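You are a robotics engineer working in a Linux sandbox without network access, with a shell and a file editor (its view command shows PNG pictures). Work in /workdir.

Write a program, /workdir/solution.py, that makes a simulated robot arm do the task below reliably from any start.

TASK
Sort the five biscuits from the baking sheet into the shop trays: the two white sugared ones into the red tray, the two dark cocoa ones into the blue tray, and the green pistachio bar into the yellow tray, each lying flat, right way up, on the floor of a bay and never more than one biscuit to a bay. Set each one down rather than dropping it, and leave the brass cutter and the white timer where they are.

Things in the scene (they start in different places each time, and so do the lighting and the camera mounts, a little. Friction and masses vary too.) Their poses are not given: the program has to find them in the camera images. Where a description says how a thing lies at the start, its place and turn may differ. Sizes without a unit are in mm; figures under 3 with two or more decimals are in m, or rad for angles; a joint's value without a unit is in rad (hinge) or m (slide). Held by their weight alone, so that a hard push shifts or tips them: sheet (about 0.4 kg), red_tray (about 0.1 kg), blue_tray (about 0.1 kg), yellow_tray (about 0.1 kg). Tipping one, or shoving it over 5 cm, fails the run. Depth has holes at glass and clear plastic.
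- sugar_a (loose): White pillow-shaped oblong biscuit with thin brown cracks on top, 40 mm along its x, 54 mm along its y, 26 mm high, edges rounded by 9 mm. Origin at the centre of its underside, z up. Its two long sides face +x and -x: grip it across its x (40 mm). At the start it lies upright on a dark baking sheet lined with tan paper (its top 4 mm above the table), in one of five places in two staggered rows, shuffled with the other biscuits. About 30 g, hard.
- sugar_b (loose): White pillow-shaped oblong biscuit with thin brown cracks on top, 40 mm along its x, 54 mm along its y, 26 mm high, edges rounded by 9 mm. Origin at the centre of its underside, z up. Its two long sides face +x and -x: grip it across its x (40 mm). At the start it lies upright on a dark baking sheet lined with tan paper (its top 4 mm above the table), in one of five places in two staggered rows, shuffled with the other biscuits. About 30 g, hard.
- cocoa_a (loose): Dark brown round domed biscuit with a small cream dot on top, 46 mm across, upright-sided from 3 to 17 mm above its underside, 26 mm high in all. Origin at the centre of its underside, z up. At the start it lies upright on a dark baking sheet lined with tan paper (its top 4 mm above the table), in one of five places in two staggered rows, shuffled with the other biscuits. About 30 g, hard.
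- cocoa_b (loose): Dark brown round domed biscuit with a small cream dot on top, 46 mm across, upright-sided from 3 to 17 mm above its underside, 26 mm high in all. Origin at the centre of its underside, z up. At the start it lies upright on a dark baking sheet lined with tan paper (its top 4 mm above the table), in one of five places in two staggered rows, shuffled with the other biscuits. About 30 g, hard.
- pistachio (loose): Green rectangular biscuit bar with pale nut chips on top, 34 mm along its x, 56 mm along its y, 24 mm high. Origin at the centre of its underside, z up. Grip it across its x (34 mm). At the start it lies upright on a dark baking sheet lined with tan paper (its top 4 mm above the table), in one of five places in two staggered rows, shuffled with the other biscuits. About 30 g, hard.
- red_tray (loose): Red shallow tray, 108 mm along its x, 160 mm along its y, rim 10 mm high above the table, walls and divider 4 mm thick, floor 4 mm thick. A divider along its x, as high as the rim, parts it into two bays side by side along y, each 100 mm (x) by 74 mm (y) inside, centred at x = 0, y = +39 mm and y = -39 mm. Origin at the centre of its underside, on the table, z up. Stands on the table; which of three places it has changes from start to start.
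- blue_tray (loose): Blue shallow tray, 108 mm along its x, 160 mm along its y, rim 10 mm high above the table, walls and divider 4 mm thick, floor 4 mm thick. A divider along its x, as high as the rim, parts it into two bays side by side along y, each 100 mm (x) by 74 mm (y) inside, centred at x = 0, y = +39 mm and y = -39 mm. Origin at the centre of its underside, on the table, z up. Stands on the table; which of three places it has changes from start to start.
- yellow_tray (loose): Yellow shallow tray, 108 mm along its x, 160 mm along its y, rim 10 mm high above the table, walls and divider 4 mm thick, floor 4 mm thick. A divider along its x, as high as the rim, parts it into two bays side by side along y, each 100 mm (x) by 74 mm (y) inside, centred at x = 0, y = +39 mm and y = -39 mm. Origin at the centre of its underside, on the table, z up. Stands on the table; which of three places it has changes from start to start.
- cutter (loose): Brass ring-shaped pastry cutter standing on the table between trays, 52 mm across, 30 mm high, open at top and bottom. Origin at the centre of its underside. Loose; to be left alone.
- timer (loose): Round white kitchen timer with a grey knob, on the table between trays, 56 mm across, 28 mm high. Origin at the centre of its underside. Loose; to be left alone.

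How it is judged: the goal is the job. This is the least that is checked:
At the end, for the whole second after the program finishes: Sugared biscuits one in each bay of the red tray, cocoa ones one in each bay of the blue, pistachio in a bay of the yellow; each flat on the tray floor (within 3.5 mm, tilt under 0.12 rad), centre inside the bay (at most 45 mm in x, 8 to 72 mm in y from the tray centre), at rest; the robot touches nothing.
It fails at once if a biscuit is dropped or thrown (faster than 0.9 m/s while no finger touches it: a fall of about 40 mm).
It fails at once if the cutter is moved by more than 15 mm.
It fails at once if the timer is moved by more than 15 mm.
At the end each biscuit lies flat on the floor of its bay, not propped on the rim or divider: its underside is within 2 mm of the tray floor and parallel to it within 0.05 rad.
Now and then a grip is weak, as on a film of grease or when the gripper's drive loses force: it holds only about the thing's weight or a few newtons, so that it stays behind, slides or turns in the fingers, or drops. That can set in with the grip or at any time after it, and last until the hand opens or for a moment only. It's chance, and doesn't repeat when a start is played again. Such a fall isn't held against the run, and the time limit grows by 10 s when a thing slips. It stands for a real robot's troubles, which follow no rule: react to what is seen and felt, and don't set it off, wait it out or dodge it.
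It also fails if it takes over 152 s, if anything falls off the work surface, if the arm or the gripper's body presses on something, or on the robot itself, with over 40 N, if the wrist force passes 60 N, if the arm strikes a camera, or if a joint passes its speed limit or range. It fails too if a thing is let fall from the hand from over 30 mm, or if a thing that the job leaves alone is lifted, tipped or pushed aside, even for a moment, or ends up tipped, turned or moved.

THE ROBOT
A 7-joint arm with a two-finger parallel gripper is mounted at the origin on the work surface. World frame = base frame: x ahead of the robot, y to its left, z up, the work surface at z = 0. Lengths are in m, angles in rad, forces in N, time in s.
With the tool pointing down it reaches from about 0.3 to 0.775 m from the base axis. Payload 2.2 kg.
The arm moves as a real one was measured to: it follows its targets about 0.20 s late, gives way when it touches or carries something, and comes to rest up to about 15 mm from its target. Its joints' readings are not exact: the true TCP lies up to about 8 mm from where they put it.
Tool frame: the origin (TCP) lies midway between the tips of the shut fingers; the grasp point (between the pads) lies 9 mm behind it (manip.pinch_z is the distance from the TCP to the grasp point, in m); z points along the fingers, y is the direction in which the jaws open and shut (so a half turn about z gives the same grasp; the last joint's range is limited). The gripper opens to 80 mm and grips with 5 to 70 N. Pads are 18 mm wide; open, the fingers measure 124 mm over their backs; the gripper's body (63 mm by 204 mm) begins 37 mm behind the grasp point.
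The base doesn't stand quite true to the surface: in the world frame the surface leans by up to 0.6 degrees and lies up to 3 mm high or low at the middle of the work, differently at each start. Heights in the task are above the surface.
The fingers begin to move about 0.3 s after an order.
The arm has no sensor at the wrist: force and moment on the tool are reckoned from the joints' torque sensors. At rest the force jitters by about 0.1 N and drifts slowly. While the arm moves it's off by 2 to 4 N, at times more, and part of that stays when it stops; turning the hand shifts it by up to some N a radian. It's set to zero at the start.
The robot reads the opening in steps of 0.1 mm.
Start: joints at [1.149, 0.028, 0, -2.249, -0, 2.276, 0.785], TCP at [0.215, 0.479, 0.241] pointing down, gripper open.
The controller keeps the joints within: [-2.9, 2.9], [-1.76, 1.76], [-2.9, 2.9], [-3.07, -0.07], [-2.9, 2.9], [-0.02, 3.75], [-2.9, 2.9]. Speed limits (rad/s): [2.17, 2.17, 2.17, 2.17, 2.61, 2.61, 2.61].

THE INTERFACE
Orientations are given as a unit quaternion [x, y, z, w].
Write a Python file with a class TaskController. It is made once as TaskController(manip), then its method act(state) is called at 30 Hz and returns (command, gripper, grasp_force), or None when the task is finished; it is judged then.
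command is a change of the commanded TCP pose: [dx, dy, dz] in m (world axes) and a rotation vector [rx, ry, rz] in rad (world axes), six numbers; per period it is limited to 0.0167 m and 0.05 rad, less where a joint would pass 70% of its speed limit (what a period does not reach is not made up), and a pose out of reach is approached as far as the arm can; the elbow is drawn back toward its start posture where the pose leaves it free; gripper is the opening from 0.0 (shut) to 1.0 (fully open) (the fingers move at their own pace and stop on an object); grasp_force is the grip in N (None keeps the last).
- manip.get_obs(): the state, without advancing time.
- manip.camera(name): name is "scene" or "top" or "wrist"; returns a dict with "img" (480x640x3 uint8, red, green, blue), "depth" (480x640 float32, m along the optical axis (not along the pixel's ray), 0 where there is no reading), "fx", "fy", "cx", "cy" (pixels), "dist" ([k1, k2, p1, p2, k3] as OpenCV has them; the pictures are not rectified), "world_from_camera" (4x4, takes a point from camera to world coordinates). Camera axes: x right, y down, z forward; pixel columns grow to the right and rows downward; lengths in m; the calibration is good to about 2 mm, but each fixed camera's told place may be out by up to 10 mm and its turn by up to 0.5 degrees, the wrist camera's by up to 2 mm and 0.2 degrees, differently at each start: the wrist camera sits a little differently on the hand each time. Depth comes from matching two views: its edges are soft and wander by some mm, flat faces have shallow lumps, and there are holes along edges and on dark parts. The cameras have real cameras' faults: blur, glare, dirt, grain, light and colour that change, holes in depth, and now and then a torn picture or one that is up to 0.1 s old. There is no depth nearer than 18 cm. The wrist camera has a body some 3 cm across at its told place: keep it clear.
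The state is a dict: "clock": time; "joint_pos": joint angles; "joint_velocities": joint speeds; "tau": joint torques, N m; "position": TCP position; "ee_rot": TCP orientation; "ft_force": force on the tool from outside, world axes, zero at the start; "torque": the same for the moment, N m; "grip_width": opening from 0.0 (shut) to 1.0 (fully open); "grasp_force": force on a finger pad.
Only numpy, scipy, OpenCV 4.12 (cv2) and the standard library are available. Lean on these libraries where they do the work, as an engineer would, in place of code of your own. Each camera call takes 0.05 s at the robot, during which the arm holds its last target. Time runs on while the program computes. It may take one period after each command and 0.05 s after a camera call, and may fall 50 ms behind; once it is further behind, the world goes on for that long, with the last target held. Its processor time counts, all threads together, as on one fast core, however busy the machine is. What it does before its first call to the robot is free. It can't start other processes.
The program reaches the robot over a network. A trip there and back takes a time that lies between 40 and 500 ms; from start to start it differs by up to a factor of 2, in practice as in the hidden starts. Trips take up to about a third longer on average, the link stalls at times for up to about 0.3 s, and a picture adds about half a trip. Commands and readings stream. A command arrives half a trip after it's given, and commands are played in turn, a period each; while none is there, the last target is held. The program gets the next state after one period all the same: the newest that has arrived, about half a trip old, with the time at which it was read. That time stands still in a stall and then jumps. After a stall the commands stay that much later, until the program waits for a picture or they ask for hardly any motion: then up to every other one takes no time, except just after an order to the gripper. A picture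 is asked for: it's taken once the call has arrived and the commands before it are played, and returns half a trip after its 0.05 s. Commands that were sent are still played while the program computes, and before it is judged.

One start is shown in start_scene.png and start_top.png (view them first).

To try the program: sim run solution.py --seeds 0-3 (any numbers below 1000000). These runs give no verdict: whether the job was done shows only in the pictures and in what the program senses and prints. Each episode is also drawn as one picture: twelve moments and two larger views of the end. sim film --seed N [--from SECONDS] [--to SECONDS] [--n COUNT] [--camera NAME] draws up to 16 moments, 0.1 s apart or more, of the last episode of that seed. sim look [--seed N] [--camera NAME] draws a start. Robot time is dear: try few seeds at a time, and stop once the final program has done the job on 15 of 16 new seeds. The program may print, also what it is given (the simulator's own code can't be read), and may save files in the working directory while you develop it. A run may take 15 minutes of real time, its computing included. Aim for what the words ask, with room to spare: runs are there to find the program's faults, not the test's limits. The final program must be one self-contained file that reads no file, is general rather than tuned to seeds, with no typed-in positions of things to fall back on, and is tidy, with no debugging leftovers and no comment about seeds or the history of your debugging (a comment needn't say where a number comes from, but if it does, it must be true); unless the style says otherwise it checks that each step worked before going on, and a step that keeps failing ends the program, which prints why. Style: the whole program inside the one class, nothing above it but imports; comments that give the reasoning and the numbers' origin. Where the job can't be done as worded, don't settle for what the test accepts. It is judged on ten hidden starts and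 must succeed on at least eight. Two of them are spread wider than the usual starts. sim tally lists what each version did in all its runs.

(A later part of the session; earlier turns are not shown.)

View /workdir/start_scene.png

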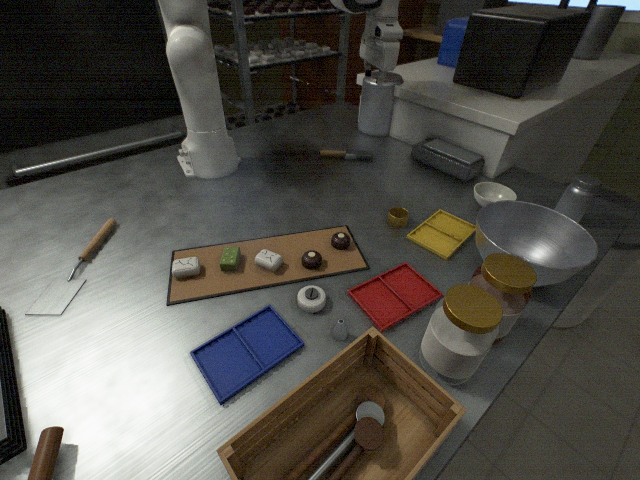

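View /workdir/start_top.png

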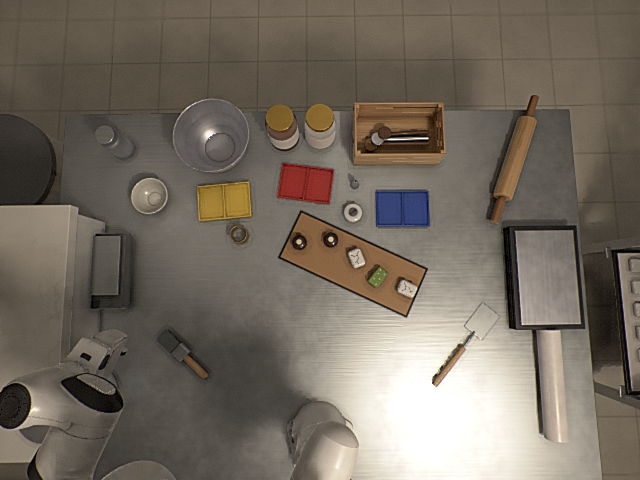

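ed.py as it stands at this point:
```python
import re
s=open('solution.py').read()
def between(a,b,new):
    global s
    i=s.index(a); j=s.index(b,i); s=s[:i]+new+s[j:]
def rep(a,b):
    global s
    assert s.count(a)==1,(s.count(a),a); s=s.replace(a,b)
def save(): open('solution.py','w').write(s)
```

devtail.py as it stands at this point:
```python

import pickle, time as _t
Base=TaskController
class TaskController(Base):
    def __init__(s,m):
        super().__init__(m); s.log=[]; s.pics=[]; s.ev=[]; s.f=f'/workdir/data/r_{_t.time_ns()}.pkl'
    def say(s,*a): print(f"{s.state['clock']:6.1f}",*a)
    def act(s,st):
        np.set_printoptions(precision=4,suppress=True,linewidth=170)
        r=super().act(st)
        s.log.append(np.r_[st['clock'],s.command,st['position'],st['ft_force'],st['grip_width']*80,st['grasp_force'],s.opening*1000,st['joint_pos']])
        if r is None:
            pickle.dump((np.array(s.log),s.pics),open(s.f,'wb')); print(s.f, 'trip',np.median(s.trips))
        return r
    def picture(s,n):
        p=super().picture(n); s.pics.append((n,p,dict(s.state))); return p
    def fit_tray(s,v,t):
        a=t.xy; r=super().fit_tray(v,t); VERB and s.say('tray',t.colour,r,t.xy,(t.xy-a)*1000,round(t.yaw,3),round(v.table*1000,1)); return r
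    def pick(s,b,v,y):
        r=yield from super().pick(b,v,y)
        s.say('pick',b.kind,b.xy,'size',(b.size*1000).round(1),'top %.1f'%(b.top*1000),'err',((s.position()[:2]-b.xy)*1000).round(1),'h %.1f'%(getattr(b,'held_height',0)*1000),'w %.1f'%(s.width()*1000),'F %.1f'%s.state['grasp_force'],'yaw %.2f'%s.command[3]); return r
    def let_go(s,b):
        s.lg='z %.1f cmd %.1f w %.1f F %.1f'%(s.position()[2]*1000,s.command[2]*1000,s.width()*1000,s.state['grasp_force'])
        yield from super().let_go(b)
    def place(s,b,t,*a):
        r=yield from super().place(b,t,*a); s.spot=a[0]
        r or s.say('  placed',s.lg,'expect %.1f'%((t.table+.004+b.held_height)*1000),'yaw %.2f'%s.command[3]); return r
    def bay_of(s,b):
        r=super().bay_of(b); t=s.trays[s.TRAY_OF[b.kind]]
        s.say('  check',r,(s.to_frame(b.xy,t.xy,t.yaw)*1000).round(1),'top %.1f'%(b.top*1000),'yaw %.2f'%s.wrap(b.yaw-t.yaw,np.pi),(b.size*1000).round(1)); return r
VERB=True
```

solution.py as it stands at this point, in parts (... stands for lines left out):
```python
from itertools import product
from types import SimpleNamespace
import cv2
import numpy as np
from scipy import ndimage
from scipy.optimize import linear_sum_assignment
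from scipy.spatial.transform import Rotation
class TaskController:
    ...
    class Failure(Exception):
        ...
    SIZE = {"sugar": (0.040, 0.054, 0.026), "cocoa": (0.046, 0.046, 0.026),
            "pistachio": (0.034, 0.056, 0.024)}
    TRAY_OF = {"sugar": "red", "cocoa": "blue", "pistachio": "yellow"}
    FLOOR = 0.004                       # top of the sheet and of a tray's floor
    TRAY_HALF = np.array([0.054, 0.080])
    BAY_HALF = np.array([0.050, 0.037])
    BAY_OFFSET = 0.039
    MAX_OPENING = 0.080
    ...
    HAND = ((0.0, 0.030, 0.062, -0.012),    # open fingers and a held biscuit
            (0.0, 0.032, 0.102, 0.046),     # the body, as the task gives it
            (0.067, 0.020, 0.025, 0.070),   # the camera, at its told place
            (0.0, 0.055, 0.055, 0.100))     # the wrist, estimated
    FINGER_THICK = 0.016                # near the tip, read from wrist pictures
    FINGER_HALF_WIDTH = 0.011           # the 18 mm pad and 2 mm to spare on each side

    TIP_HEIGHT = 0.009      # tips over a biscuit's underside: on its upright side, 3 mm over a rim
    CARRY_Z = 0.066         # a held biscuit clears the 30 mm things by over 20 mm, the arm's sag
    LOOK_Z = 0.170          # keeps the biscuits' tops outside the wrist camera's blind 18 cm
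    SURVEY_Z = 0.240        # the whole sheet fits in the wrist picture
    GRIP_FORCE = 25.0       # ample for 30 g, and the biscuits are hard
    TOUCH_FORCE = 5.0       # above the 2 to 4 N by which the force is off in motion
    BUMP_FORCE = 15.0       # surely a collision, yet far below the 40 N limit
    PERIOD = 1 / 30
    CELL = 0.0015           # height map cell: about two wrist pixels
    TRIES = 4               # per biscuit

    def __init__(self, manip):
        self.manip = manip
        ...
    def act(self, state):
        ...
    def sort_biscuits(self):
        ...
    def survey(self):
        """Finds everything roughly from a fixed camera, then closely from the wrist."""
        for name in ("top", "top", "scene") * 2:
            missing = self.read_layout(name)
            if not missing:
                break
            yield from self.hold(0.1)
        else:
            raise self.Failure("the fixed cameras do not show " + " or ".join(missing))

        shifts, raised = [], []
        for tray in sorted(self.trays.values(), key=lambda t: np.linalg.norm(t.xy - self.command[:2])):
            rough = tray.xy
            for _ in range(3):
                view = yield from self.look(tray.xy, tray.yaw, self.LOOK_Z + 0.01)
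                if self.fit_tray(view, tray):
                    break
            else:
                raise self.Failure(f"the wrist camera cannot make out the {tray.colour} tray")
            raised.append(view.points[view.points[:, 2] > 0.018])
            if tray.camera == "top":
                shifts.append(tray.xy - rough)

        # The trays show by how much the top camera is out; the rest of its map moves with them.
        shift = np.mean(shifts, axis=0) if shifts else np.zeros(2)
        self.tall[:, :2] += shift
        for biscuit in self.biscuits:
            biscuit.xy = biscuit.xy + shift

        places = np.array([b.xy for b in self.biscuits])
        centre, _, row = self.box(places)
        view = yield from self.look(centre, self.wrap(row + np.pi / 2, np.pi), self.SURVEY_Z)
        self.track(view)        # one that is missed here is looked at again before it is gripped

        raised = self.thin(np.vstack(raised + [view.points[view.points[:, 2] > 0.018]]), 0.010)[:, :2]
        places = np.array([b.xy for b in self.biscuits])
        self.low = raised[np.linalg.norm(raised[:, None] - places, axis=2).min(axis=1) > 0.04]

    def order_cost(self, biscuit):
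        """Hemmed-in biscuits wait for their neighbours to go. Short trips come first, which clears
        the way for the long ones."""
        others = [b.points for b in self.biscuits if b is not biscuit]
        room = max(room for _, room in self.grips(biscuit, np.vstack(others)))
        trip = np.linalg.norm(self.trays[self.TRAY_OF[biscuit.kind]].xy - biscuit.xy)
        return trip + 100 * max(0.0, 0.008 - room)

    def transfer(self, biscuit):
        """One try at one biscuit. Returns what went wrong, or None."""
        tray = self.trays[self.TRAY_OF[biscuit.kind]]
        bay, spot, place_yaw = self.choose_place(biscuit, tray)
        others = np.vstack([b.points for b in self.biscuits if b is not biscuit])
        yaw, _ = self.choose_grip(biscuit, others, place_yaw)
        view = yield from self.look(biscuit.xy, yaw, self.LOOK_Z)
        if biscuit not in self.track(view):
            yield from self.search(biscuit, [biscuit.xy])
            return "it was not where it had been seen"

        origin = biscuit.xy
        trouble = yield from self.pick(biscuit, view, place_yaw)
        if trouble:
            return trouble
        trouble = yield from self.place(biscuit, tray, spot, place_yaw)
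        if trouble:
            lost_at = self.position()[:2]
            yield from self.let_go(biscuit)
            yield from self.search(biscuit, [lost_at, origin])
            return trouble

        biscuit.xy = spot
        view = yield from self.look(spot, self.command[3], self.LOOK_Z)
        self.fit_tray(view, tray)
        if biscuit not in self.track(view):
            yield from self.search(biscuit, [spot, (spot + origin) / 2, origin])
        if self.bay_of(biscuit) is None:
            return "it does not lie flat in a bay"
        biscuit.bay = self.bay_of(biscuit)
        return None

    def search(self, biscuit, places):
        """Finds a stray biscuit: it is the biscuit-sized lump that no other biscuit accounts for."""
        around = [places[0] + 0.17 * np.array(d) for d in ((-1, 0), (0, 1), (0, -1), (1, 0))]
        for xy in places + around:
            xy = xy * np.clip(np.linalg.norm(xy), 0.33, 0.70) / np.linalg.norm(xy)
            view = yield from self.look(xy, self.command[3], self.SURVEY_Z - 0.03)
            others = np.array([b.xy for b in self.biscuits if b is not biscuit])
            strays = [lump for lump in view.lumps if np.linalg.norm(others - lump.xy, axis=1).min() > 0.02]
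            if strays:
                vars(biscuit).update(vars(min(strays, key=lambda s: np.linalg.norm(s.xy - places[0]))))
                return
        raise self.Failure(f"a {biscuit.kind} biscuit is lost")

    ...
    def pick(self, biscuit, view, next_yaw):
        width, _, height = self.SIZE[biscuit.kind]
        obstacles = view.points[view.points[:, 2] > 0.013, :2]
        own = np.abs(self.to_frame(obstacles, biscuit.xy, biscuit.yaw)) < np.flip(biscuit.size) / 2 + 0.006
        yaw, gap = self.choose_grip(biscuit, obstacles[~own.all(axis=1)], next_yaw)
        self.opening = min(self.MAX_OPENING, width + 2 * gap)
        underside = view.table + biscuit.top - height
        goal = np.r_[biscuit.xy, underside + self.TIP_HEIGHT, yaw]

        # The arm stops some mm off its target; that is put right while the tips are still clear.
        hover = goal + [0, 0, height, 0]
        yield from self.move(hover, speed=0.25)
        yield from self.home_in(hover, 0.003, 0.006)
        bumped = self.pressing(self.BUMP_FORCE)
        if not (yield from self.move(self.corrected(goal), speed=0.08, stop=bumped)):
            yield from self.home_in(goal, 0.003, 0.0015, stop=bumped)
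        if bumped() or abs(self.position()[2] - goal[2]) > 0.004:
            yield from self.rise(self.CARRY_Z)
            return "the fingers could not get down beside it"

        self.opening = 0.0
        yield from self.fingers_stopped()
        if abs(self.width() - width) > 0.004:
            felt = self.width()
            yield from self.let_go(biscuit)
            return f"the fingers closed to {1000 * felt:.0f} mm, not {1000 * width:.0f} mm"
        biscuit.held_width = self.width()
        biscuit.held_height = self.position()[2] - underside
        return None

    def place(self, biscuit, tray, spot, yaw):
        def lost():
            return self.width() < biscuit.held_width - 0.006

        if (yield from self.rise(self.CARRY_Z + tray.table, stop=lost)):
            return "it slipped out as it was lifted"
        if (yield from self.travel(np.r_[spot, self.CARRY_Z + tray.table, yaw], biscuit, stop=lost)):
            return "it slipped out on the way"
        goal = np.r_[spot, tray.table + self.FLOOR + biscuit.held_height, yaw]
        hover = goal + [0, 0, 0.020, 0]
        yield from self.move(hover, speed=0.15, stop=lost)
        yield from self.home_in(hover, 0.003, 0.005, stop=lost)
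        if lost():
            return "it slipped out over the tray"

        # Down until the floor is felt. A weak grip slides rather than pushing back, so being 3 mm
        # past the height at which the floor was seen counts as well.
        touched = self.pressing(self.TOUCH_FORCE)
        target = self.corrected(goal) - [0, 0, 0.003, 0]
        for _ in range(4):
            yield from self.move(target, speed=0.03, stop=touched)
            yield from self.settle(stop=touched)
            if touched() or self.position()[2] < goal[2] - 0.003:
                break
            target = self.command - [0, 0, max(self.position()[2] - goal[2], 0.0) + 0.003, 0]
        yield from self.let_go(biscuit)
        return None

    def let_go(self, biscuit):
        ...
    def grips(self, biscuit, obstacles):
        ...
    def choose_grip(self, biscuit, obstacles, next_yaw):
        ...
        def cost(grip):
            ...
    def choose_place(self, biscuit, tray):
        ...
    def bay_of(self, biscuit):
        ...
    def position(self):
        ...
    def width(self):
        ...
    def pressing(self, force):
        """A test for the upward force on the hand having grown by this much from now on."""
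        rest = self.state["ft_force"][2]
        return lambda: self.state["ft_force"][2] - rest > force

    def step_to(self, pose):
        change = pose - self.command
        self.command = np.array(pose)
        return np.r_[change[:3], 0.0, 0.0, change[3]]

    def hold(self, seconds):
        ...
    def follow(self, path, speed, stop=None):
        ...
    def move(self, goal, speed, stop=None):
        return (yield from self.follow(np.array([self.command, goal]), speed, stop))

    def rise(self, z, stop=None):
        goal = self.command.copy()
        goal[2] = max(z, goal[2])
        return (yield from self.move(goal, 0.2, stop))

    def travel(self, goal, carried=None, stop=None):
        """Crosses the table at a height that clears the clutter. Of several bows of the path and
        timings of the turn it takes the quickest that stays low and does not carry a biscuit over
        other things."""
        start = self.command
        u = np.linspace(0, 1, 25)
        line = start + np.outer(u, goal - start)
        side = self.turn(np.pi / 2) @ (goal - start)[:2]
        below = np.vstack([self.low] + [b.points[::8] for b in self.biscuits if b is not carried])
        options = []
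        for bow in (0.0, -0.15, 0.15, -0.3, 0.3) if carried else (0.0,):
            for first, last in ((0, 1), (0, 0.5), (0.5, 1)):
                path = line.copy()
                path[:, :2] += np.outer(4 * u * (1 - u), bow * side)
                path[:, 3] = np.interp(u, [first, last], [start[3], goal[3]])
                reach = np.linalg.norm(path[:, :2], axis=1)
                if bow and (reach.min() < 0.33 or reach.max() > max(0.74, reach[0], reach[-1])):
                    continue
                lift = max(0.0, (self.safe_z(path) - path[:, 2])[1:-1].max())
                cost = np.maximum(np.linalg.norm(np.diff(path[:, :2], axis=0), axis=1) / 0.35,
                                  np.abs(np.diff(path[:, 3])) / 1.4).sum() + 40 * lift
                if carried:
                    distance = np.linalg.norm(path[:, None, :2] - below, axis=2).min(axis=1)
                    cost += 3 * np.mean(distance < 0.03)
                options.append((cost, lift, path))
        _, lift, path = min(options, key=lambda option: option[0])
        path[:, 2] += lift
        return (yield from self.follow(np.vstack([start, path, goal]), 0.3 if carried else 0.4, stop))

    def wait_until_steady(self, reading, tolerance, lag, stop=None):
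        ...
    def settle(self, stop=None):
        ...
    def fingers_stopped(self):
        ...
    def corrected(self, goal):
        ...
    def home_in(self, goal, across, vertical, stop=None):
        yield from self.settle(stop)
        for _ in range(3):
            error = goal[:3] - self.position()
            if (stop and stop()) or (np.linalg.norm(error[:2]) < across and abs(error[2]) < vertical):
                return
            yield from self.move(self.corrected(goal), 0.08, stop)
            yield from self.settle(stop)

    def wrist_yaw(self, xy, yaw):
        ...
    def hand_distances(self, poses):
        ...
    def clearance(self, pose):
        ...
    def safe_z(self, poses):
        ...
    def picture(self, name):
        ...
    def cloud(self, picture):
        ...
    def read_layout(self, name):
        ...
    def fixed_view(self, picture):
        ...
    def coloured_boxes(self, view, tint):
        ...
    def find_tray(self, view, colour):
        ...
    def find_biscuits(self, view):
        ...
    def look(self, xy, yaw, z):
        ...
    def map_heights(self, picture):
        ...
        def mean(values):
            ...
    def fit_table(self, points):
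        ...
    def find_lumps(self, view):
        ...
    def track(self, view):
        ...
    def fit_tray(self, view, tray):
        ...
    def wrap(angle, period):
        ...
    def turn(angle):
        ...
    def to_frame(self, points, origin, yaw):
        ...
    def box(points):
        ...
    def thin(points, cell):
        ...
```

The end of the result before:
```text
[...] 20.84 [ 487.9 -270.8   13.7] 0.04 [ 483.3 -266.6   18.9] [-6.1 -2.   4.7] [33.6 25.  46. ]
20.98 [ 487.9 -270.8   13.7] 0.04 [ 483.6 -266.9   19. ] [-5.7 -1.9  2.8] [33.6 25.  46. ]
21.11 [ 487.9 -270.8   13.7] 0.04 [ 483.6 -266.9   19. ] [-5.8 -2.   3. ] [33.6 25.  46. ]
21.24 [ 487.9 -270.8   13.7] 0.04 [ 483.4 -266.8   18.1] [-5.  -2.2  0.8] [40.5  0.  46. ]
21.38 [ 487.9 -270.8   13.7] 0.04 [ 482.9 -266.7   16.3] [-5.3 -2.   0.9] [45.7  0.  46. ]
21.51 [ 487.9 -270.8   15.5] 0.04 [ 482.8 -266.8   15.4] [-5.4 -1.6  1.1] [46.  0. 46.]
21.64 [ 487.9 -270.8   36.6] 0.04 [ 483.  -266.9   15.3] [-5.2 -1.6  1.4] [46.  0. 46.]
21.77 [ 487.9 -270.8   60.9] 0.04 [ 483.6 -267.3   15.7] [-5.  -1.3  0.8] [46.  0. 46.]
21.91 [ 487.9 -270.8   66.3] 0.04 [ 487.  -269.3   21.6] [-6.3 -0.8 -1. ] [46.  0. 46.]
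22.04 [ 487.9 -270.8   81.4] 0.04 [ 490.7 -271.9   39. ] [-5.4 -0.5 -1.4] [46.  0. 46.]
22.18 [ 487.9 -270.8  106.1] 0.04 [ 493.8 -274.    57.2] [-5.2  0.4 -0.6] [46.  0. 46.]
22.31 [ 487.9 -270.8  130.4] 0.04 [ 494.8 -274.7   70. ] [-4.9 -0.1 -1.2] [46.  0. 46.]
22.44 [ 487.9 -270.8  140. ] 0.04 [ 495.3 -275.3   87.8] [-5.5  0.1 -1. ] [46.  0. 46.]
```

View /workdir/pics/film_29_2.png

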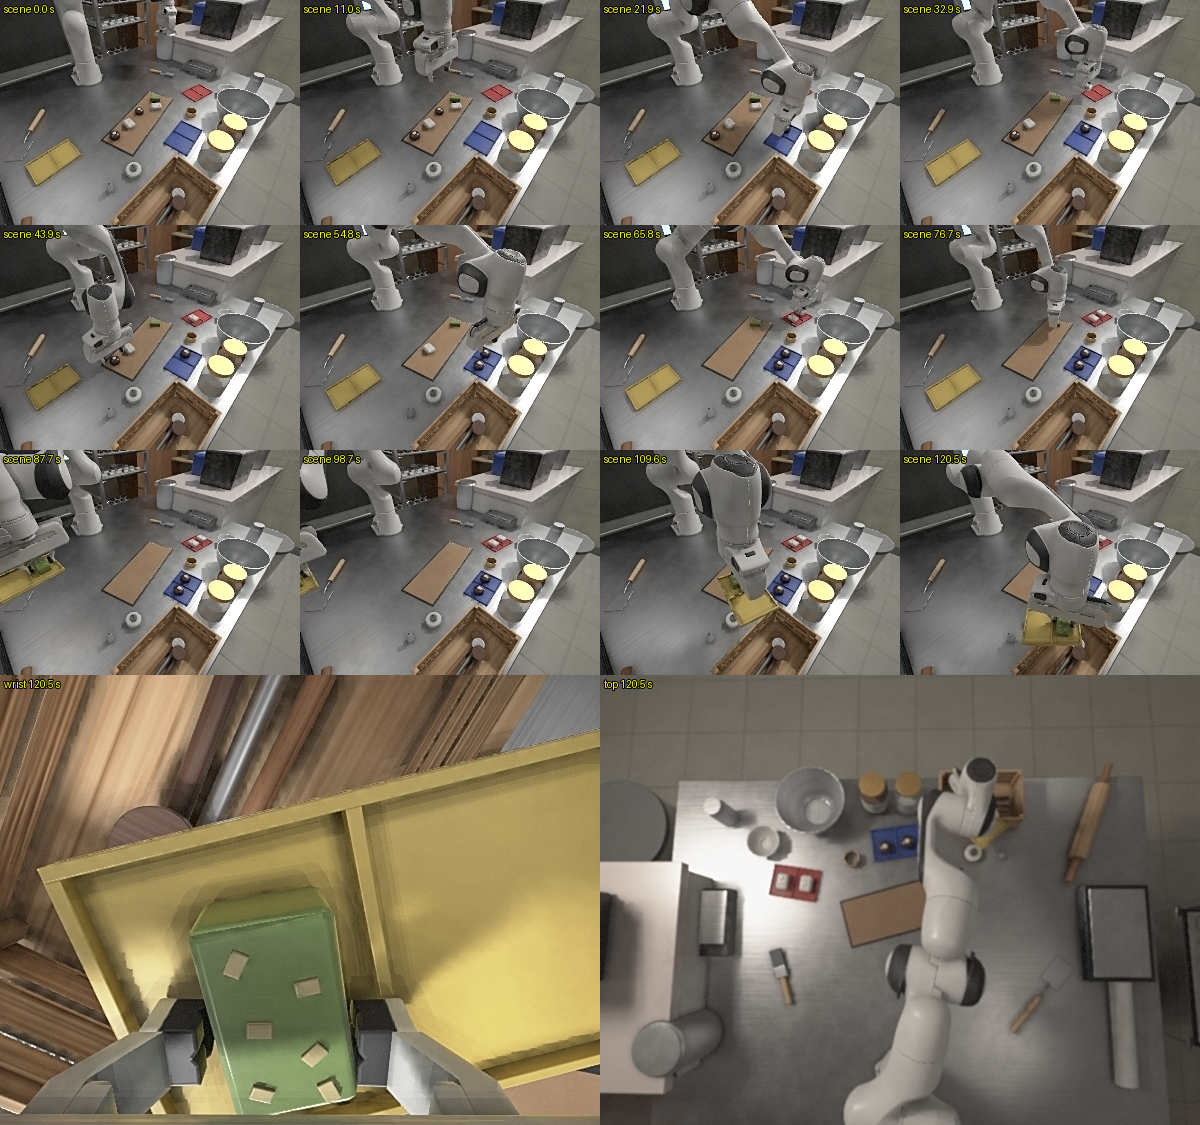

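```bash
cd /workdir; cat > e2.py <<'E'
from ed import *
between('        # Down until the floor is felt.','    def grips','''        # Down until the floor is felt, or to the height at which it was seen. No lower: a weak grip
        # slides rather than pushing back, and tips that open inside a bay wedge against its walls.
        touched = self.pressing(self.TOUCH_FORCE)
        target = self.corrected(goal) - [0, 0, 0.001, 0]
        for _ in range(3):
            yield from self.move(target, speed=0.03, stop=touched)
            yield from self.settle(stop=touched)
            above = self.position()[2] - goal[2]
            if touched() or above < 0.0007:
                break
            target = self.command - [0, 0, min(above, 0.003) + 0.0005, 0]
        # Whatever the command has sunk below that height would be made up once the biscuit is let go.
        yield from self.move(np.r_[self.command[:2], max(self.command[2], lowest), self.command[3]], speed=0.05)
        yield from self.let_go(biscuit)
        return None

    def let_go(self, biscuit):
        """Opens only 6 mm a side, to stay clear of a neighbour, and backs straight up."""
        held = max(self.width(), self.SIZE[biscuit.kind][0])
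        self.opening = min(self.MAX_OPENING, held + 0.012)
        yield from self.fingers_stopped()
        if self.state["grasp_force"] > 1.0:         # the fingers' backs press on something
            self.opening = (self.width() + held) / 2
            yield from self.fingers_stopped()
        yield from self.lift_off(self.CARRY_Z)

''')
rep('''        target = self.corrected(goal) - [0, 0, 0.001, 0]
''','''        target = self.corrected(goal) - [0, 0, 0.001, 0]
        lowest = target[2] - 0.001
''')
rep('''    def travel(self''','''    def lift_off(self, z, stop=None):
        """Rises straight. The joints' friction changes sides as the arm turns back, so the correction
        made on the way down is taken out first."""
        turning_back = np.r_[self.position()[:2], self.command[2] + 0.006, self.command[3]]
        path = np.array([self.command, turning_back, np.r_[turning_back[:2], max(z, turning_back[2]), turning_back[3]]])
        return (yield from self.follow(path, 0.12, stop))

    def travel(self''')
rep('self.rise(self.CARRY_Z + tray.table, stop=lost)','self.lift_off(self.CARRY_Z + tray.table, stop=lost)')
rep('TIP_HEIGHT = 0.009 ','TIP_HEIGHT = 0.010 ')
rep('''        yield from self.move(hover, speed=0.25)
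        yield from self.home_in(hover, 0.003, 0.006)
        bumped = self.pressing(self.BUMP_FORCE)
        if not (yield from self.move(self.corrected(goal), speed=0.08, stop=bumped)):
            yield from self.home_in(goal, 0.003, 0.0015, stop=bumped)
''','''        bumped = self.pressing(self.BUMP_FORCE)
        yield from self.move(hover, speed=0.2, stop=bumped)
        yield from self.home_in(hover, 0.003, 0.006, stop=bumped)
        yield from self.move(self.corrected(goal), speed=0.06, stop=bumped)
        yield from self.home_in(goal, 0.003, 0.0015, stop=bumped)
''')
rep('''        rest = self.state["ft_force"][2]
        return lambda: self.state["ft_force"][2] - rest > force
''','''        rest = self.state["ft_force"][2]
        peak = 0.0

        def test():
            nonlocal peak
            peak = max(peak, self.state["ft_force"][2] - rest)
            return peak > force
        return test
''')
rep('TOUCH_FORCE = 5.0 ','TOUCH_FORCE = 4.0 ')
rep('BUMP_FORCE = 15.0 ','BUMP_FORCE = 10.0 ')
rep('''            strays = [lump for lump in view.lumps if np.linalg.norm(others - lump.xy, axis=1).min() > 0.02]
''','''            strays = [lump for lump in view.lumps
                      if np.linalg.norm(others - lump.xy, axis=1).min() > 0.02
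                      and np.linalg.norm(np.vstack([self.low, self.tall[:, :2]]) - lump.xy, axis=1).min() > 0.01
                      and 0.3 < np.linalg.norm(lump.xy) < 0.79]
''')
rep('''        self.fit_tray(view, tray)
        if biscuit not''','''        if not self.fit_tray(view, tray):
            view = yield from self.look_at_tray(tray)
        if biscuit not''')
between('            for _ in range(3):\n                view = yield from self.look(tray.xy','            raised.append','            view = yield from self.look_at_tray(tray)\n')
rep('''    def order_cost''','''    def look_at_tray(self, tray):
        for _ in range(3):
            view = yield from self.look(tray.xy, tray.yaw, self.LOOK_Z + 0.01)
            if self.fit_tray(view, tray):
                return view
        raise self.Failure(f"the wrist camera cannot make out the {tray.colour} tray")

    def order_cost''')
rep('''        if self.bay_of(biscuit) is None:
            return "it does not lie flat in a bay"
        biscuit.bay = self.bay_of(biscuit)
        return None
''','''        biscuit.bay = self.bay_of(biscuit)
        return None if biscuit.bay else "it does not lie flat in a bay"
''')
save()
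E
python3 e2.py; sed -i "s/round(v.table\*1000,1)); return r/round(v.table*1000,1),round(t.score*1000,1)); return r/" devtail.py
cat solution.py devtail.py > dev.py; sim run dev.py --seeds 2-7
```

```text
seed 2: ran (94.32 s, 1.02 s of it while the program computed)
  peaks (forces smoothed over 0.04 s; joint_speed as a share of its limit): {'wrist_N': 3.94, 'joint_speed': 0.64}
  printed:
       2.8 tray red True [0.5855 0.37  ] [-4.  3.] -0.141 6.3 3.4
       5.3 tray blue True [0.7223 0.0313] [-3. -2.] 0.156 4.5 3.2
       8.2 tray yellow True [ 0.4363 -0.4071] [-3. -6.] 0.054 0.3 3.3
      16.6 pick cocoa [0.4726 0.0015] size [42.4 44.5] top 29.5 err [-0.7 -0.2] h 10.4 w 44.7 F 25.0 yaw 0.26
      22.7   placed z 19.2 cmd 18.3 w 44.7 F 25.0 expect 18.9 yaw 0.16
      24.5 tray blue True [0.7233 0.0313] [1. 0.] 0.156 4.7 3.3
      24.5   check 1 [-12.4  39. ] top 30.3 yaw 1.41 [42.  43.5]
      30.5 pick sugar [0.5104 0.0882] size [39.6 53. ] top 30.2 err [-0.9 -0.7] h 10.8 w 39.7 F 24.9 yaw 0.96
      36.7   placed z 22.2 cmd 19.8 w 39.7 F 24.9 expect 21.1 yaw -0.14
      38.5 tray red True [0.5855 0.371 ] [0. 1.] -0.141 6.0 3.5
      38.5   check -1 [  2.2 -42.3] top 30.3 yaw 0.02 [40.1 52.7]
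      45.7 pick cocoa [ 0.5112 -0.1789] size [42.9 42.9] top 29.9 err [-1.   0.9] h 11.1 w 44.7 F 25.0 yaw 0.20
      52.7   placed z 24.4 cmd 19.7 w 43.4 F 25.0 expect 19.7 yaw 3.05
      54.4 tray blue True [0.7243 0.0303] [ 1. -1.] 0.156 4.3 3.3
      54.4   check -1 [ -6.2 -39.2] top 30.3 yaw 1.41 [43.5 43.5]
      60.5 pick sugar [ 0.5081 -0.0934] size [39.9 53.1] top 30.0 err [-0.1  0.9] h 10.9 w 39.7 F 25.0 yaw 3.04
      67.2   placed z 24.4 cmd 21.2 w 39.7 F 25.0 expect 20.9 yaw -0.14
      68.9 tray red True [0.5865 0.37  ] [ 1. -1.] -0.141 6.9 3.5
      68.9   check 1 [-3.4 37.9] top 30.2 yaw -0.02 [39.5 52.9]
      75.2 pick pistachio [0.4561 0.1378] size [33.8 58. ] top 28.4 err [-0.2  0.1] h 10.9 w 33.6 F 25.0 yaw 0.67
    79.0 s, pistachio: it slipped out on the way
      84.4 pick pistachio [0.4607 0.1388] size [34.8 57.4] top 28.4 err [-0.3  0.6] h 10.9 w 33.6 F 25.0 yaw 0.67
      91.1   placed z 16.4 cmd 13.9 w 33.6 F 25.0 expect 15.2 yaw 0.05
      92.9 tray yellow True [ 0.4373 -0.4071] [1. 0.] 0.061 0.4 3.4
      92.9   check 1 [-0.3 38.5] top 28.4 yaw 0.00 [34.  57.7]
    All five biscuits seen lying in their bays at 92.9 s
    /workdir/data/r_1799221147496344918.pkl trip 0.11113333333333535
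seed 3: ran (85.05 s, 1.02 s of it while the program computed)
  peaks (forces smoothed over 0.04 s; joint_speed as a share of its limit): {'wrist_N': 4.38, 'joint_speed': 0.56}
  printed:
       2.5 tray yellow True [0.4131 0.4268] [ 3. 10.] -0.091 2.0 3.3
       5.2 tray red True [0.6942 0.0344] [5. 5.] -0.143 4.3 3.4
       8.0 tray blue True [ 0.4147 -0.3767] [2. 1.] 0.068 -0.3 3.4
      16.2 pick sugar [0.5006 0.0446] size [40.9 51.7] top 30.2 err [-0.8 -0.3] h 10.3 w 39.8 F 24.8 yaw -0.46
      23.1   placed z 19.3 cmd 16.5 w 39.8 F 24.8 expect 18.6 yaw -0.14
      24.7 tray red True [0.6942 0.0354] [0. 1.] -0.143 4.4 3.4
      24.7   check -1 [ -1.  -41.2] top 30.2 yaw -0.07 [40.  52.9]
      30.9 pick sugar [ 0.5069 -0.1088] size [40.3 53.2] top 30.1 err [-1.   0.6] h 11.0 w 39.7 F 24.9 yaw -1.35
      36.8   placed z 21.3 cmd 18.4 w 39.7 F 24.9 expect 19.5 yaw -0.14
      38.5 tray red True [0.6952 0.0354] [1. 0.] -0.15 4.8 3.4
      38.5   check 1 [-4.9 37.9] top 30.2 yaw 0.01 [40.1 53.7]
      44.9 pick pistachio [ 0.5601 -0.0317] size [35.  57.9] top 28.4 err [-0.8  0.8] h 10.1 w 33.6 F 24.9 yaw -1.01
      51.9   placed z 16.6 cmd 16.7 w 33.6 F 24.9 expect 16.1 yaw -0.09
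      53.6 tray yellow True [0.4121 0.4268] [-1.  0.] -0.091 2.1 3.3
      53.6   check -1 [ -1.1 -41.2] top 28.5 yaw 0.00 [34.8 58.7]
      59.8 pick cocoa [0.4569 0.1301] size [42. 42.] top 30.5 err [-0.9  0.3] h 10.3 w 44.6 F 25.0 yaw -0.52
      66.3   placed z 15.5 cmd 11.7 w 44.6 F 25.0 expect 14.0 yaw 0.07
      68.0 tray blue True [ 0.4167 -0.3767] [2. 0.] 0.068 -0.2 3.5
      68.0   check 1 [-1.8 40.3] top 30.2 yaw 1.50 [42. 42.]
      74.9 pick cocoa [0.4511 0.2054] size [41.6 43.6] top 30.2 err [-1.2  0.6] h 10.5 w 44.6 F 25.0 yaw -0.06
      81.9   placed z 15.6 cmd 12.4 w 44.6 F 25.0 expect 14.3 yaw 0.07
      83.6 tray blue True [ 0.4147 -0.3777] [-2. -1.] 0.075 0.0 3.4
      83.6   check -1 [  1.9 -37. ] top 29.9 yaw 1.50 [42.  43.5]
    All five biscuits seen lying in their bays at 83.6 s
    /workdir/data/r_1799221147359157713.pkl trip 0.07220000000000273
seed 4: ran (92.82 s, 1.24 s of it while the program computed)
  peaks (forces smoothed over 0.04 s; joint_speed as a share of its limit): {'wrist_N': 3.58, 'joint_speed': 0.67}
  printed:
       2.7 tray blue True [0.5616 0.3952] [9. 0.] 0.057 3.0 3.2
       5.7 tray red True [0.7198 0.0121] [13. -2.] -0.09 2.9 3.4
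       8.3 tray yellow True [ 0.5258 -0.3795] [14. -6.] 0.091 4.2 3.4
      17.3 pick sugar [ 0.5171 -0.0706] size [39.8 53.8] top 30.4 err [-1.1 -0.6] h 11.2 w 39.7 F 24.9 yaw 1.78
      23.1   placed z 19.6 cmd 17.0 w 39.7 F 24.9 expect 18.1 yaw 3.05
      24.8 tray red True [0.7188 0.0111] [-1. -1.] -0.09 3.1 3.4
      24.8   check -1 [ -1.8 -39. ] top 30.6 yaw -0.03 [40.  53.3]
      31.3 pick sugar [ 0.4803 -0.1603] size [39.7 53. ] top 30.4 err [-0.9  0.6] h 11.5 w 39.7 F 24.9 yaw 1.77
      37.3   placed z 19.8 cmd 17.9 w 39.7 F 24.9 expect 18.6 yaw 3.05
      39.4 tray red True [0.7208 0.0101] [ 2. -1.] -0.082 3.0 3.4
      39.4   check 1 [-2.8 38.9] top 30.5 yaw -0.01 [40.2 53.9]
      47.7 pick cocoa [0.4564 0.0796] size [42.4 44.5] top 30.0 err [0.2 0.1] h 9.9 w 45.0 F 25.0 yaw 2.62
      55.6   placed z 17.9 cmd 19.0 w 45.0 F 25.0 expect 16.9 yaw 0.06
      57.3 tray blue True [0.5616 0.3942] [ 0. -1.] 0.049 3.0 3.4
      57.3   check -1 [  0.7 -38.6] top 30.3 yaw 0.74 [43.5 43.5]
      66.0 pick cocoa [ 0.4523 -0.005 ] size [41.8 43.5] top 30.2 err [ 0.3 -0.3] h 10.1 w 45.0 F 25.0 yaw 0.12
      72.8   placed z 17.6 cmd 16.7 w 45.3 F 12.8 expect 17.2 yaw 0.05
      74.6 tray blue True [0.5626 0.3942] [1. 0.] 0.049 3.2 3.3
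      74.6   check 1 [-0.9 37.2] top 30.4 yaw 1.52 [42.  43.5]
      82.6 pick pistachio [0.4063 0.1507] size [35.  58.9] top 28.7 err [ 0.4 -0.2] h 9.7 w 33.8 F 24.9 yaw -1.07
      89.8   placed z 19.9 cmd 18.9 w 33.8 F 24.9 expect 17.9 yaw 0.09
      91.4 tray yellow True [ 0.5268 -0.3795] [1. 0.] 0.091 4.3 3.5
      91.4   check 1 [-4.7 40.3] top 28.7 yaw 0.01 [35.1 58.4]
    All five biscuits seen lying in their bays at 91.4 s
    /workdir/data/r_1799221147966989641.pkl trip 0.09446666666666488
seed 5: ran (89.68 s, 0.96 s of it while the program computed)
  peaks (forces smoothed over 0.04 s; joint_speed as a share of its limit): {'wrist_N': 3.3, 'joint_speed': 0.61}
  printed:
       2.7 tray yellow True [0.5586 0.3932] [4. 2.] -0.122 7.9 3.3
       5.6 tray red True [ 0.7186 -0.0025] [ 8. -2.] 0.103 4.8 3.2
       8.3 tray blue True [ 0.5085 -0.4489] [ 8. -7.] -0.098 0.8 3.1
      17.6 pick sugar [ 0.548  -0.0493] size [39.7 51.7] top 30.0 err [-1.3 -0.3] h 11.3 w 39.7 F 24.9 yaw 1.35
      23.3   placed z 21.5 cmd 19.4 w 39.7 F 24.9 expect 20.0 yaw 0.35
      25.0 tray red True [ 0.7196 -0.0005] [1. 2.] 0.095 5.1 3.2
      25.0   check 1 [-1.5 35.7] top 30.0 yaw 0.24 [39.9 53.3]
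      31.5 pick sugar [0.5016 0.0709] size [39.6 51.9] top 30.1 err [-0.9 -0.5] h 10.9 w 39.7 F 24.9 yaw 1.87
      38.6   placed z 20.8 cmd 18.2 w 39.7 F 24.9 expect 20.0 yaw 2.99
      40.3 tray red True [ 0.7146 -0.0025] [-5. -2.] 0.103 4.5 3.4
      40.3   check -1 [  0.2 -37.6] top 30.1 yaw -0.27 [39.2 52.3]
      46.9 pick pistachio [ 0.5175 -0.1277] size [34.6 57.2] top 28.1 err [-0.2  0.2] h 10.8 w 33.6 F 25.0 yaw 2.99
      54.2   placed z 24.7 cmd 22.1 w 33.6 F 25.0 expect 22.7 yaw -0.12
      56.2 tray yellow True [0.5586 0.3932] [0. 0.] -0.122 7.5 3.3
      56.2   check -1 [ -2.5 -42.3] top 28.3 yaw -0.02 [35.  58.3]
      62.5 pick cocoa [0.5714 0.1172] size [42.6 44.4] top 30.1 err [-1.4  0.4] h 11.3 w 44.4 F 25.0 yaw -0.12
      69.2   placed z 17.0 cmd 14.7 w 44.4 F 25.0 expect 16.1 yaw -0.10
      70.9 tray blue True [ 0.5095 -0.4489] [1. 0.] -0.106 1.0 3.1
      70.9   check 1 [-1.2 38.6] top 30.1 yaw 0.11 [42. 42.]
      78.2 pick cocoa [0.582  0.2069] size [40.5 43.5] top 29.8 err [-1.3 -0.3] h 11.1 w 44.6 F 25.0 yaw -0.00
      86.5   placed z 16.7 cmd 14.0 w 44.6 F 25.0 expect 16.1 yaw 1.47
      88.2 tray blue True [ 0.5055 -0.4469] [-4.  2.] -0.106 0.6 3.4
      88.2   check -1 [  1.5 -39.8] top 30.2 yaw 0.43 [41.3 42.2]
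    All five biscuits seen lying in their bays at 88.2 s
    /workdir/data/r_1799221147255088634.pkl trip 0.10559999999999832
seed 6: ran (89.76 s, 1.05 s of it while the program computed)
  peaks (forces smoothed over 0.04 s; joint_speed as a share of its limit): {'wrist_N': 4.81, 'joint_speed': 0.62}
  printed:
       2.7 tray blue True [0.6154 0.3788] [8. 1.] 0.204 7.3 3.2
       5.0 tray red True [0.6929 0.0602] [7. 0.] -0.002 6.0 3.3
       7.7 tray yellow True [ 0.4575 -0.3543] [ 3. -1.] -0.054 6.2 3.3
      15.8 pick sugar [0.5121 0.1191] size [40.2 53.5] top 30.4 err [-0.9 -0.8] h 10.6 w 39.7 F 25.0 yaw 0.21
      21.6   placed z 21.9 cmd 19.9 w 39.7 F 25.0 expect 20.6 yaw -0.00
      23.2 tray red True [0.6939 0.0602] [1. 0.] -0.01 6.2 3.4
      23.2   check 1 [-1.1 38.6] top 30.4 yaw 0.01 [39.  52.5]
      29.2 pick cocoa [0.5153 0.196 ] size [43.  43.3] top 30.4 err [-0.9 -0.7] h 10.6 w 44.6 F 25.0 yaw 0.09
      34.7   placed z 22.5 cmd 21.4 w 44.6 F 25.0 expect 21.8 yaw 0.20
      36.3 tray blue True [0.6144 0.3788] [-1.  0.] 0.204 7.2 3.5
      36.3   check -1 [ -1.2 -41. ] top 30.3 yaw 0.26 [42.9 42.9]
      43.5 pick sugar [ 0.5556 -0.1287] size [39.7 52.4] top 30.3 err [-0.2  0.1] h 10.8 w 39.7 F 25.0 yaw 0.06
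      49.2   placed z 21.7 cmd 20.1 w 39.7 F 25.0 expect 21.0 yaw -0.01
      50.8 tray red True [0.6919 0.0602] [-2.  0.] -0.01 6.0 3.4
      50.8   check -1 [  0.9 -40.3] top 30.4 yaw 0.01 [39.  52.5]
      57.1 pick pistachio [0.5077 0.0403] size [34.7 58.3] top 28.5 err [-0.1 -0.2] h 10.9 w 33.6 F 25.0 yaw -0.24
      63.1   placed z 22.2 cmd 19.0 w 33.6 F 25.0 expect 21.1 yaw -0.05
      64.7 tray yellow True [ 0.4585 -0.3543] [1. 0.] -0.054 6.3 3.4
      64.7   check 1 [-1.6 38.7] top 28.7 yaw -0.00 [34.4 58.8]
      73.2 pick cocoa [ 0.5403 -0.0353] size [41.4 43.3] top 30.4 err [0.8 0.2] h 0.0 w 57.5 F 0.0 yaw 0.02
    73.2 s, cocoa: the fingers closed to 70 mm, not 46 mm
      79.0 pick cocoa [ 0.5398 -0.0369] size [42.  43.5] top 30.2 err [-0.3  0.1] h 10.8 w 44.6 F 25.0 yaw -0.00
      86.7   placed z 23.2 cmd 20.3 w 44.6 F 25.0 expect 22.0 yaw 0.20
      88.3 tray blue True [0.6154 0.3788] [1. 0.] 0.204 7.6 3.5
      88.3   check 1 [-2.4 37.5] top 30.3 yaw -1.23 [41.4 43.5]
    All five biscuits seen lying in their bays at 88.3 s
    /workdir/data/r_1799221289293805911.pkl trip 0.07220000000000036
seed 7: ran (93.56 s, 1.07 s of it while the program computed)
  peaks (forces smoothed over 0.04 s; joint_speed as a share of its limit): {'wrist_N': 5.01, 'joint_speed': 0.61}
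  printed:
       2.6 tray red True [0.5576 0.4254] [3. 4.] 0.025 7.4 3.5
       5.3 tray yellow True [ 0.6886 -0.0133] [4. 0.] -0.176 4.5 3.3
       7.6 tray blue True [ 0.569  -0.3065] [ 1. -3.] -0.101 1.4 3.4
      17.2 pick pistachio [0.5258 0.1133] size [35.3 58. ] top 28.6 err [-0.7 -0.4] h 10.1 w 33.8 F 24.9 yaw -1.46
      23.1   placed z 21.0 cmd 17.4 w 33.8 F 24.9 expect 18.7 yaw -0.18
      24.8 tray yellow True [ 0.6896 -0.0143] [ 1. -1.] -0.176 5.1 3.4
      24.8   check 1 [-4.8 38.8] top 28.7 yaw -0.00 [34.6 58.1]
      31.3 pick sugar [0.5307 0.2117] size [40.  53.2] top 30.5 err [-1.2 -0.2] h 10.6 w 39.8 F 24.9 yaw -1.37
      37.4   placed z 21.5 cmd 20.7 w 39.7 F 25.0 expect 22.0 yaw 0.02
      39.1 tray red True [0.5566 0.4254] [-1.  0.] 0.025 7.3 3.5
      39.1   check -1 [ -2.5 -40.3] top 30.6 yaw 0.04 [40.  52.8]
      48.1 pick cocoa [ 0.4537 -0.1014] size [42. 42.] top 30.5 err [-1.  -0.8] h 0.0 w 57.5 F 0.0 yaw -0.00
    48.1 s, cocoa: the fingers closed to 70 mm, not 46 mm
      54.1 pick cocoa [ 0.4536 -0.1024] size [42.6 43.5] top 30.6 err [-0.6  0.4] h 10.4 w 44.7 F 25.0 yaw -0.14
      59.7   placed z 17.4 cmd 14.2 w 44.7 F 25.0 expect 15.9 yaw -0.10
      61.4 tray blue True [ 0.57   -0.3065] [1. 0.] -0.101 1.8 3.3
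      61.4   check 1 [-0.9 39.8] top 30.8 yaw -1.15 [41.3 44.6]
      67.7 pick cocoa [0.4635 0.0592] size [42.2 42.2] top 30.6 err [-0.9 -0.6] h 10.9 w 44.7 F 25.0 yaw -0.02
      75.5   placed z 17.6 cmd 14.4 w 44.7 F 25.0 expect 16.7 yaw -0.10
      77.2 tray blue True [ 0.568  -0.3065] [-2.  0.] -0.101 1.3 3.4
      77.2   check -1 [  2.6 -37.8] top 30.8 yaw -1.01 [42.3 42.9]
      83.5 pick sugar [ 0.5149 -0.0533] size [40.5 53.6] top 30.6 err [-1.  -0.1] h 10.7 w 39.7 F 24.9 yaw -0.67
      90.5   placed z 24.6 cmd 21.0 w 39.7 F 24.9 expect 22.0 yaw 1.60
      92.1 tray red True [0.5576 0.4234] [ 1. -2.] 0.025 8.3 2.9
      92.1   check 1 [-3.9 38.4] top 30.6 yaw 1.55 [40.5 52.5]
    All five biscuits seen lying in their bays at 92.1 s
    /workdir/data/r_1799221301894220304.pkl trip 0.09446666666666488
seed 2 drawn, picture: /workdir/pics/film_35_2.png
seed 3 drawn, picture: /workdir/pics/film_35_3.png
seed 4 drawn, picture: /workdir/pics/film_35_4.png
seed 5 drawn, picture: /workdir/pics/film_35_5.png
seed 6 drawn, picture: /workdir/pics/film_35_6.png
seed 7 drawn, picture: /workdir/pics/film_35_7.png
6 run
```

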